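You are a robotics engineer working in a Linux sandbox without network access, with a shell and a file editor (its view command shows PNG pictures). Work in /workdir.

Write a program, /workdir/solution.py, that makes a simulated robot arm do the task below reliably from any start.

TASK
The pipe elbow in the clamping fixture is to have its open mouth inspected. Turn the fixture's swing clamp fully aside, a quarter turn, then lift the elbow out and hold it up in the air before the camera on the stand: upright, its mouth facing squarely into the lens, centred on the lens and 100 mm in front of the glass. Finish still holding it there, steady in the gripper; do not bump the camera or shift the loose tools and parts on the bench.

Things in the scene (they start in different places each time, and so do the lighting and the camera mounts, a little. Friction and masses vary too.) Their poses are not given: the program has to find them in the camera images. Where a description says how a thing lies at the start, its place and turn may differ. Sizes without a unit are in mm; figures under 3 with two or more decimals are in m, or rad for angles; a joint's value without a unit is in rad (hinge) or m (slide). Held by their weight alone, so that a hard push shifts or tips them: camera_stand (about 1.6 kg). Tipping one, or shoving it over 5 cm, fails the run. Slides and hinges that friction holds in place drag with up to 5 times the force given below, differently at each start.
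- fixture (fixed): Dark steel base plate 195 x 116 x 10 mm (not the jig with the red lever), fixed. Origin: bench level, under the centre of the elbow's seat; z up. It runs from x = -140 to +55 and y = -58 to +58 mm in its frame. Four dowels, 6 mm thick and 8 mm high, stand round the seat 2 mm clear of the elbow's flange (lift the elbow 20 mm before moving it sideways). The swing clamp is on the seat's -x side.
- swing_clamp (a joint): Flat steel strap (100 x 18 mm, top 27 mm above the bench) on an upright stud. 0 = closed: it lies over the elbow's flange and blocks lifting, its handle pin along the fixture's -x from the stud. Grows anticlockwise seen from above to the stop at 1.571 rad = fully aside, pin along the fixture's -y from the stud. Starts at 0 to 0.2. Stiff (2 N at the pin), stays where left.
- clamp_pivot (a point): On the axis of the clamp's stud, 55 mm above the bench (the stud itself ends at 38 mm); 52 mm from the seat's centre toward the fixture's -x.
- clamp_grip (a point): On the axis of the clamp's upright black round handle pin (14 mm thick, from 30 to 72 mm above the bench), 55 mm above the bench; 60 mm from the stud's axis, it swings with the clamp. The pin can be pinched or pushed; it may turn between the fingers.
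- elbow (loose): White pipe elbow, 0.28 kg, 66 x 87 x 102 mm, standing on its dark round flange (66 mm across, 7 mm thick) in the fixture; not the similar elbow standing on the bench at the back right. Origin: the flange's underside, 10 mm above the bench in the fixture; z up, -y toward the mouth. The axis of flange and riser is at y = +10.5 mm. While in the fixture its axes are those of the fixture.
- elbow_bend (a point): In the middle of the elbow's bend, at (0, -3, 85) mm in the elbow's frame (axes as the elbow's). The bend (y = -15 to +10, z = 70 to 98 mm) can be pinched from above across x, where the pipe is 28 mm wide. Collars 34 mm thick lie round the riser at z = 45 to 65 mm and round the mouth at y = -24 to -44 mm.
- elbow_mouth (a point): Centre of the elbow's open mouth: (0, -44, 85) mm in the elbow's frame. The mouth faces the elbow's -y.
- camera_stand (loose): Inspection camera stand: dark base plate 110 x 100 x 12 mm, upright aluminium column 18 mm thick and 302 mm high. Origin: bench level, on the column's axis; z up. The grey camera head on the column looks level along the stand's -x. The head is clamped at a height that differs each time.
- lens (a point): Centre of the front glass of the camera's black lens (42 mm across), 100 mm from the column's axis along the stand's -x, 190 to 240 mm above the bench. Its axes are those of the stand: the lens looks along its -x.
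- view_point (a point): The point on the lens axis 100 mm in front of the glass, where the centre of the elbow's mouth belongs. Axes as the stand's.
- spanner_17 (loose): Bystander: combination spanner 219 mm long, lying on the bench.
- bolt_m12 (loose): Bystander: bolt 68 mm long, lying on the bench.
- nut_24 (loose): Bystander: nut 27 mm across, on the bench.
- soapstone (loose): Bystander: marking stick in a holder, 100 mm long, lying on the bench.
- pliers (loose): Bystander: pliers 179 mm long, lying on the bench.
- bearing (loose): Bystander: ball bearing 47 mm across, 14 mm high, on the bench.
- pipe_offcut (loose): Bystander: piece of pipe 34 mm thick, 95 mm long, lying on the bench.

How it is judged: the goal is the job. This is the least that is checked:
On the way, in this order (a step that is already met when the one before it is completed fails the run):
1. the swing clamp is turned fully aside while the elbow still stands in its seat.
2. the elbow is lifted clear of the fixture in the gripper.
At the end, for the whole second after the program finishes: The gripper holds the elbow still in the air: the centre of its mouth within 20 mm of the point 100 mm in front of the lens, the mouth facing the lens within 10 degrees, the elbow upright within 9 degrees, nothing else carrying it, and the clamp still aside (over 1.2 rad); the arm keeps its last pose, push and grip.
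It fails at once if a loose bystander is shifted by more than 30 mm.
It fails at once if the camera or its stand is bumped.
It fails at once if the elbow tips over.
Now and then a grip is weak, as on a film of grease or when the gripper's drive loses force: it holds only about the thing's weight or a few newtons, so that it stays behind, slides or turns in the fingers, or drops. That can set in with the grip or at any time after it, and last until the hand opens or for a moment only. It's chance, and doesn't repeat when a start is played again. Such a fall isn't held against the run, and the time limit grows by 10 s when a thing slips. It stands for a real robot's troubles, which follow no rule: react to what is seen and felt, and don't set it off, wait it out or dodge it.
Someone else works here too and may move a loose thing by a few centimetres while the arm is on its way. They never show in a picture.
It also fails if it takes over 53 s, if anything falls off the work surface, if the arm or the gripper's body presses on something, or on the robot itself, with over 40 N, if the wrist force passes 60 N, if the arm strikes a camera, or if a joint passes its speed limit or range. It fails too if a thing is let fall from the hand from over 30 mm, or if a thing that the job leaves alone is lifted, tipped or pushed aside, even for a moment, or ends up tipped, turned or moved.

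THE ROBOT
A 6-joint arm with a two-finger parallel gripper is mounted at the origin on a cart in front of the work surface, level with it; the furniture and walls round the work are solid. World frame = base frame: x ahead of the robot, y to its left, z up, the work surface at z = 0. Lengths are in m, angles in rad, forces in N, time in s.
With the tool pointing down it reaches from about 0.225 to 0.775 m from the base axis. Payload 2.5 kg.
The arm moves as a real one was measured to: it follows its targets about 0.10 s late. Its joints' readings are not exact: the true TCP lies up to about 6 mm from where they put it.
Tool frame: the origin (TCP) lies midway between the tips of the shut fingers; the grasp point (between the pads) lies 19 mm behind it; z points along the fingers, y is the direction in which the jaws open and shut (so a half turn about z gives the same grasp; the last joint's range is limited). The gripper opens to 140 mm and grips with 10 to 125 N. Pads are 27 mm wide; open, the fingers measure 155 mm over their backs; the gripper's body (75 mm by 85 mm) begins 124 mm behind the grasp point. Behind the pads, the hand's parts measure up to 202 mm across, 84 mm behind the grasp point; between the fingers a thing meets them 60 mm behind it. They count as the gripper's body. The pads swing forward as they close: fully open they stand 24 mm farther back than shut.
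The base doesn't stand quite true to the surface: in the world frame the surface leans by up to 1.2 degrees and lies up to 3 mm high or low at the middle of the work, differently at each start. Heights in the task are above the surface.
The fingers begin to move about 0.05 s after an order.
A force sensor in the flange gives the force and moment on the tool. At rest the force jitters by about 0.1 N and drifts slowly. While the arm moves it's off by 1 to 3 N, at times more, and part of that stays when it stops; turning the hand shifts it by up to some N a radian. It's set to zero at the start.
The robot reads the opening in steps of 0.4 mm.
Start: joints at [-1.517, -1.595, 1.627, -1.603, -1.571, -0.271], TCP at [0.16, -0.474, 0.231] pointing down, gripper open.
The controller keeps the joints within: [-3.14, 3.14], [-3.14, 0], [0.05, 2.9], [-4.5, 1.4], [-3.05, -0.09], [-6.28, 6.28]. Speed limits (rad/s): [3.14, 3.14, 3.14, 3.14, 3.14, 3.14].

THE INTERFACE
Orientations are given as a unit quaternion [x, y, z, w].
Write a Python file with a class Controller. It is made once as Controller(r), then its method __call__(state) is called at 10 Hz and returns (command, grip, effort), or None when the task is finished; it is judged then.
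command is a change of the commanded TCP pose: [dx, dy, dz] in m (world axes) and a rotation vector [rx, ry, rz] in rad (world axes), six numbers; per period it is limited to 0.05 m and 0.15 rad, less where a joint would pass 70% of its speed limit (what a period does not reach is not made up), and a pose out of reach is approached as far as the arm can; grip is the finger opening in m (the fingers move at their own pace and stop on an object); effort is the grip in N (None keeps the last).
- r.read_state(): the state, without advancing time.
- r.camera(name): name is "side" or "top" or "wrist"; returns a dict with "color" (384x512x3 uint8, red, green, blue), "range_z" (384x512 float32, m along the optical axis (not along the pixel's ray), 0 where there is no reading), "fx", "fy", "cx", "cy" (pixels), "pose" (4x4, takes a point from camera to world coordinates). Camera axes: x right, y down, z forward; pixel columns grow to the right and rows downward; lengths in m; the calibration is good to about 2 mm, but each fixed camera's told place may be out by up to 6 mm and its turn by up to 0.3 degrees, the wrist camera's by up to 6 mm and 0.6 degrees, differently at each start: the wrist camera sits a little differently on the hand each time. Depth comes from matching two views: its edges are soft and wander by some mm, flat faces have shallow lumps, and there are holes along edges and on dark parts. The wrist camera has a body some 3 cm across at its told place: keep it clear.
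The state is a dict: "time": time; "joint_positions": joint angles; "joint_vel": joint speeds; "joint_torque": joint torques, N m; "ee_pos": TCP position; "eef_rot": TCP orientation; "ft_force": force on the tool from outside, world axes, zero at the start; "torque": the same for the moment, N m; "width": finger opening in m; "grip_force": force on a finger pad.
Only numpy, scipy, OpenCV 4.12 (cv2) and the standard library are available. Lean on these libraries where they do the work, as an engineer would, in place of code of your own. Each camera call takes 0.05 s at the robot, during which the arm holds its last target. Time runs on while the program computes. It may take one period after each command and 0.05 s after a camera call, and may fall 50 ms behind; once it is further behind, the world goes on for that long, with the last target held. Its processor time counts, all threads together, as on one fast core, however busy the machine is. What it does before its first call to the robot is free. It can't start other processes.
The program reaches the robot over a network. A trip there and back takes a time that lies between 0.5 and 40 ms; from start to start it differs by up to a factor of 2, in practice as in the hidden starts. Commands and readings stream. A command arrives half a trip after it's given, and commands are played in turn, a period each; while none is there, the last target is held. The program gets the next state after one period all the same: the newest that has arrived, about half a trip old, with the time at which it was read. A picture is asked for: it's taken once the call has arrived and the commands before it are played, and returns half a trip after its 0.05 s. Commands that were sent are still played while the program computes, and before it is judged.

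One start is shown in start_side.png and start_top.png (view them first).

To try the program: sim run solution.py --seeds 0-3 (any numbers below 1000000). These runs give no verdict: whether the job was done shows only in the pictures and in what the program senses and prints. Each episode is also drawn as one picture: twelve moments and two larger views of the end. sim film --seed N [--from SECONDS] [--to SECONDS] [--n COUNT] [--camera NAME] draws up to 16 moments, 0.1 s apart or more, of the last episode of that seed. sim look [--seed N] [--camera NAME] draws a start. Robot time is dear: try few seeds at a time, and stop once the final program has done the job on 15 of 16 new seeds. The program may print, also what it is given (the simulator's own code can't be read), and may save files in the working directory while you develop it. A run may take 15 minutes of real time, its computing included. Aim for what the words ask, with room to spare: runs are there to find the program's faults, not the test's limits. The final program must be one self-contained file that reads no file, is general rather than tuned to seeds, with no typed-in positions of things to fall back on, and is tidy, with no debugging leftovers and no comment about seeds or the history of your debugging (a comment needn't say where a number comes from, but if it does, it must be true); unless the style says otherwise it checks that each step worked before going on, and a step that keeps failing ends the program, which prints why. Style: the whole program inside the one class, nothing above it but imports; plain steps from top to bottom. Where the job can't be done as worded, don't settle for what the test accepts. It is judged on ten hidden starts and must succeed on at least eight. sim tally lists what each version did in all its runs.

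View /workdir/start_side.png

View /workdir/start_top.png

```bash
cd /workdir; ls -la; sim --help; sim run --help; sim look --help; sim film --help; python3 -c "import matplotlib; print(matplotlib.__version__)"; nproc
```

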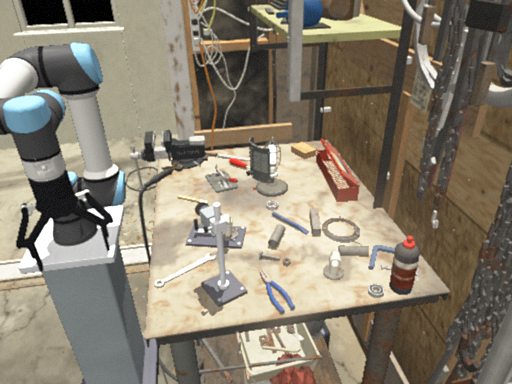

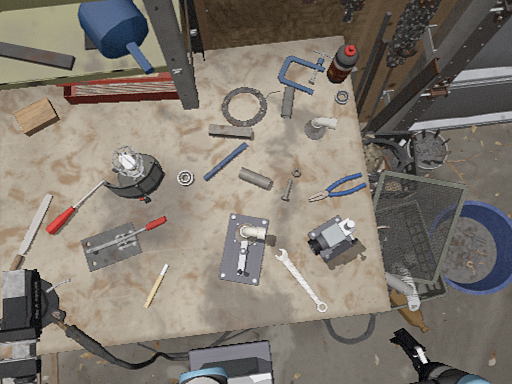

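```text
total 720
drwxr-xr-x  3 agent agent   4096 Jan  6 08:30 .
drwxr-xr-x 23 root  root    4096 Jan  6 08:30 ..
drwxr-xr-x  2 agent agent   4096 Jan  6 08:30 pics
-rw-r--r--  1 agent agent 355568 Jan  1  1970 start_side.png
-rw-r--r--  1 agent agent 364835 Jan  1  1970 start_top.png
usage: sim [-h] {run,look,film,tally} ...

positional arguments:
  {run,look,film,tally}

options:
  -h, --help            show this help message and exit
usage: sim run [-h] [--seeds SEEDS] [--film] program

positional arguments:
  program

options:
  -h, --help     show this help message and exit
  --seeds SEEDS
  --film
usage: sim look [-h] [--seed SEED] [--camera CAMERA]

options:
  -h, --help       show this help message and exit
  --seed SEED
  --camera CAMERA
usage: sim film [-h] [--seed SEED] [--from START] [--to STOP] [--n N]
                [--camera CAMERA]

options:
  -h, --help       show this help message and exit
  --seed SEED
  --from START
  --to STOP
  --n N
  --camera CAMERA
4
Traceback (most recent call last):
  File "<string>", line 1, in <module>
    import matplotlib; print(matplotlib.__version__)
    ^^^^^^^^^^^^^^^^^
ModuleNotFoundError: No module named 'matplotlib'
```

```bash
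cd /workdir; for s in 1 2 3 4; do sim look --seed $s --camera top; done; sim look --seed 1 --camera wrist; ls pics; python3 -c "import cv2,scipy,numpy;print(cv2.__version__,scipy.__version__,numpy.__version__)"
```

```bash
cd /workdir; mkdir -p d; cat > grab.py <<'E'
import numpy as np, pickle, time, os
class Controller:
    def __init__(s,r):
        s.r=r
    def __call__(s,st):
        d={n:s.r.camera(n) for n in ("top","side","wrist")}
        d['st']=st
        k=str(abs(hash(d['top']['color'].tobytes()))%100000)
        pickle.dump(d,open('/workdir/d/g_%s.pkl'%k,'wb'))
        print(k,st)
        for n in ("top","side","wrist"): print(n,d[n]['fx'],d[n]['cx'],d[n]['cy'],np.round(d[n]['pose'],4))
        return None
E
sim run grab.py --seeds 0-5; ls d
```

```text
picture: /workdir/pics/look_1.png
picture: /workdir/pics/look_2.png
picture: /workdir/pics/look_3.png
picture: /workdir/pics/look_4.png
picture: /workdir/pics/look_5.png
look_1.png
look_2.png
look_3.png
look_4.png
look_5.png
4.12.0 1.16.1 2.3.5
```

```text
seed 0: ran (1.56 s)
  peaks (forces smoothed over 0.04 s; joint_speed as a share of its limit): {'wrist_N': 0.02, 'joint_speed': 0.0}
  printed:
    36613 {'time': 0.0, 'joint_positions': array([-1.517304, -1.5945  ,  1.627212, -1.6035  , -1.5708  , -0.27132 ]), 'joint_vel': array([ 0.00098148, -0.00080216, -0.00297337, -0.00069345, -0.00241234,
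            0.00039471]), 'joint_torque': array([-1.52157997e-01, -2.19638146e+01, -2.37505562e+01, -2.70996948e+00,
           -1.33817078e-02,  1.29064333e-02]), 'ee_pos': array([ 0.1595628 , -0.47386079,  0.23119296]), 'eef_rot': array([ 8.12136359e-01, -5.83467681e-01, -4.03866093e-06, -2.09671294e-06]), 'ft_force': array([0., 0., 0.]), 'torque': array([-6.57360591e-05, -9.24927352e-04,  5.59498174e-04]), 'grip_force': 0.0, 'width': 0.13986}
    top 490.0262522636309 254.95150169743854 191.32439037006768 [[ 2.6000e-03 -9.8160e-01  1.9110e-01  3.8640e-01]
     [-1.0000e+00 -9.0000e-04  9.0000e-03 -1.5270e-01]
     [-8.7000e-03 -1.9110e-01 -9.8150e-01  1.4493e+00]
     [ 0.0000e+00  0.0000e+00  0.0000e+00  1.0000e+00]]
    side 400.7696004211021 255.51252711313342 195.49926301956748 [[ 0.9879 -0.1004  0.1181  0.464 ]
     [-0.1534 -0.5232  0.8383 -1.262 ]
     [-0.0224 -0.8463 -0.5323  0.8562]
     [ 0.      0.      0.      1.    ]]
    wrist 331.0404658722322 251.68695642576463 192.1082157517224 [[-0.9478 -0.3091 -0.0785  0.1986]
     [-0.3189  0.9195  0.2297 -0.5464]
     [ 0.0012  0.2427 -0.9701  0.4553]
     [ 0.      0.      0.      1.    ]]
seed 1: ran (1.57 s)
  peaks (forces smoothed over 0.04 s; joint_speed as a share of its limit): {'wrist_N': 0.02, 'joint_speed': 0.0}
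  printed:
    19075 {'time': 0.0, 'joint_positions': array([-1.517304, -1.5945  ,  1.6272  , -1.603512, -1.5708  , -0.271296]), 'joint_vel': array([-0.00053012,  0.0004406 , -0.00214245, -0.00062895,  0.00325187,
            0.00234191]), 'joint_torque': array([  0.42095391, -22.4950704 , -23.70522371,  -2.68357491,
             0.05471487,   0.03015906]), 'ee_pos': array([ 0.15956325, -0.47386918,  0.23120006]), 'eef_rot': array([ 8.12129357e-01, -5.83477426e-01,  3.47409163e-06,  7.26058785e-06]), 'ft_force': array([0., 0., 0.]), 'torque': array([0.01072043, 0.00714654, 0.00403958]), 'grip_force': 0.0, 'width': 0.13986}
    top 490.0262522636309 254.95150169743854 191.32439037006768 [[-0.019  -0.9884  0.1509  0.4096]
     [-0.9998  0.018  -0.0078 -0.1457]
     [ 0.005  -0.151  -0.9885  1.4456]
     [ 0.      0.      0.      1.    ]]
    side 400.7696004211021 255.51252711313342 195.49926301956748 [[ 0.9905 -0.0983  0.096   0.496 ]
     [-0.1349 -0.5634  0.8151 -1.2465]
     [-0.026  -0.8203 -0.5713  0.8922]
     [ 0.      0.      0.      1.    ]]
    wrist 331.0404658722322 251.68695642576463 192.1082157517224 [[-0.9478 -0.3091 -0.0785  0.1986]
     [-0.3189  0.9195  0.2297 -0.5464]
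     [ 0.0012  0.2427 -0.9701  0.4553]
     [ 0.      0.      0.      1.    ]]
seed 2: ran (1.56 s)
  peaks (forces smoothed over 0.04 s; joint_speed as a share of its limit): {'wrist_N': 0.02, 'joint_speed': 0.0}
  printed:
    23559 {'time': 0.0, 'joint_positions': array([-1.51728 , -1.5945  ,  1.627212, -1.6035  , -1.570812, -0.271284]), 'joint_vel': array([-0.00081468, -0.00111115,  0.00214517,  0.0006519 ,  0.00218264,
           -0.00204402]), 'joint_torque': array([-2.84025299e-01, -2.19244272e+01, -2.37569109e+01, -2.71538837e+00,
           -1.80318704e-02, -2.33311103e-02]), 'ee_pos': array([ 0.15957005, -0.47385718,  0.23119296]), 'eef_rot': array([ 8.12132858e-01, -5.83472553e-01, -8.71728237e-06,  1.65988129e-06]), 'ft_force': array([0., 0., 0.]), 'torque': array([-0.00016457,  0.00155744,  0.00117446]), 'grip_force': 0.0, 'width': 0.13986}
    top 490.0262522636309 254.95150169743854 191.32439037006768 [[-0.0289 -0.9813  0.1901  0.3668]
     [-0.9993  0.0326  0.0163 -0.1752]
     [-0.0222 -0.1895 -0.9816  1.4692]
     [ 0.      0.      0.      1.    ]]
    side 400.7696004211021 255.51252711313342 195.49926301956748 [[ 0.9896 -0.0859  0.1153  0.4833]
     [-0.1432 -0.517   0.8439 -1.2646]
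     [-0.0129 -0.8516 -0.524   0.8676]
     [ 0.      0.      0.      1.    ]]
    wrist 331.0404658722322 251.68695642576463 192.1082157517224 [[-0.9478 -0.3091 -0.0785  0.1986]
     [-0.3189  0.9195  0.2297 -0.5464]
     [ 0.0012  0.2427 -0.9701  0.4553]
     [ 0.      0.      0.      1.    ]]
seed 3: ran (1.53 s)
  peaks (forces smoothed over 0.04 s; joint_speed as a share of its limit): {'wrist_N': 0.04, 'joint_speed': 0.0}
  printed:
    11398 {'time': 0.0, 'joint_positions': array([-1.517292, -1.5945  ,  1.6272  , -1.6035  , -1.570788, -0.271296]), 'joint_vel': array([-0.00113755,  0.00143271,  0.00021761,  0.0014125 , -0.00077451,
           -0.00142954]), 'joint_torque': array([-5.21512130e-01, -2.23577073e+01, -2.37398693e+01, -2.66171363e+00,
           -3.30549375e-02, -4.66851998e-03]), 'ee_pos': array([ 0.15957284, -0.47386292,  0.23119886]), 'eef_rot': array([ 8.12132858e-01, -5.83472553e-01,  4.39632188e-06, -1.17445355e-06]), 'ft_force': array([0., 0., 0.]), 'torque': array([-0.0084396 ,  0.00132187,  0.00643372]), 'grip_force': 0.0, 'width': 0.13986}
    top 490.0262522636309 254.95150169743854 191.32439037006768 [[-0.0122 -0.981   0.1938  0.3582]
     [-0.9999  0.014   0.0084 -0.1636]
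     [-0.0109 -0.1937 -0.981   1.4583]
     [ 0.      0.      0.      1.    ]]
    side 400.7696004211021 255.51252711313342 195.49926301956748 [[ 0.9897 -0.0383  0.1378  0.446 ]
     [-0.1363 -0.5434  0.8283 -1.26  ]
     [ 0.0432 -0.8386 -0.5431  0.8685]
     [ 0.      0.      0.      1.    ]]
    wrist 331.0404658722322 251.68695642576463 192.1082157517224 [[-0.9478 -0.3091 -0.0785  0.1986]
     [-0.3189  0.9195  0.2297 -0.5464]
     [ 0.0012  0.2427 -0.9701  0.4553]
     [ 0.      0.      0.      1.    ]]
seed 4: ran (1.57 s)
  peaks (forces smoothed over 0.04 s; joint_speed as a share of its limit): {'wrist_N': 0.02, 'joint_speed': 0.0}
  printed:
    84418 {'time': 0.0, 'joint_positions': array([-1.517292, -1.5945  ,  1.6272  , -1.603488, -1.5708  , -0.271296]), 'joint_vel': array([-0.0004428 ,  0.00076648, -0.00072586, -0.00130061, -0.00131834,
            0.00045233]), 'joint_torque': array([ 3.46482148e-01, -2.26663489e+01, -2.37248008e+01, -2.67102434e+00,
           -1.60683134e-02, -1.76779816e-02]), 'ee_pos': array([ 0.1595685 , -0.47385902,  0.23119766]), 'eef_rot': array([ 8.12132858e-01, -5.83472553e-01, -4.03869867e-06, -2.09664024e-06]), 'ft_force': array([0., 0., 0.]), 'torque': array([ 0.00149712, -0.00280011,  0.01310315]), 'grip_force': 0.0, 'width': 0.13986}
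    top 490.0262522636309 254.95150169743854 191.32439037006768 [[-0.0324 -0.9828  0.1815  0.4048]
     [-0.9995  0.0306 -0.0127 -0.144 ]
     [ 0.0069 -0.1819 -0.9833  1.4442]
     [ 0.      0.      0.      1.    ]]
    side 400.7696004211021 255.51252711313342 195.49926301956748 [[ 0.9904 -0.0715  0.1186  0.4808]
     [-0.1383 -0.5519  0.8224 -1.243 ]
     [ 0.0067 -0.8309 -0.5564  0.8981]
     [ 0.      0.      0.      1.    ]]
    wrist 331.0404658722322 251.68695642576463 192.1082157517224 [[-0.9478 -0.3091 -0.0785  0.1986]
     [-0.3189  0.9195  0.2297 -0.5464]
     [ 0.0012  0.2427 -0.9701  0.4553]
     [ 0.      0.      0.      1.    ]]
seed 5: ran (1.57 s)
  peaks (forces smoothed over 0.04 s; joint_speed as a share of its limit): {'wrist_N': 0.02, 'joint_speed': 0.0}
  printed:
    10992 {'time': 0.0, 'joint_positions': array([-1.517292, -1.5945  ,  1.6272  , -1.603512, -1.570788, -0.27132 ]), 'joint_vel': array([ 1.22803862e-03,  2.85324331e-03, -1.13589556e-03, -2.87031482e-03,
            8.48484176e-04, -6.97282358e-05]), 'joint_torque': array([-2.60513891e-01, -2.18559915e+01, -2.38041052e+01, -2.69402889e+00,
           -4.85782333e-02,  1.50426738e-02]), 'ee_pos': array([ 0.15957306, -0.47386704,  0.23120006]), 'eef_rot': array([ 8.12139860e-01, -5.83462808e-01,  8.15269676e-06,  3.50424791e-06]), 'ft_force': array([0., 0., 0.]), 'torque': array([-0.01261035, -0.0044352 , -0.00107584]), 'grip_force': 0.0, 'width': 0.13986}
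    top 490.0262522636309 254.95150169743854 191.32439037006768 [[-0.038  -0.9795  0.1981  0.3628]
     [-0.9991  0.0413  0.0125 -0.1741]
     [-0.0204 -0.1974 -0.9801  1.4677]
     [ 0.      0.      0.      1.    ]]
    side 400.7696004211021 255.51252711313342 195.49926301956748 [[ 0.9924 -0.0804  0.0932  0.4925]
     [-0.1215 -0.518   0.8467 -1.2725]
     [-0.0198 -0.8516 -0.5238  0.8549]
     [ 0.      0.      0.      1.    ]]
    wrist 331.0404658722322 251.68695642576463 192.1082157517224 [[-0.9478 -0.3091 -0.0785  0.1986]
     [-0.3189  0.9195  0.2297 -0.5464]
     [ 0.0012  0.2427 -0.9701  0.4553]
     [ 0.      0.      0.      1.    ]]
6 run
g_10992.pkl
g_11398.pkl
g_19075.pkl
g_23559.pkl
g_36613.pkl
g_84418.pkl
```

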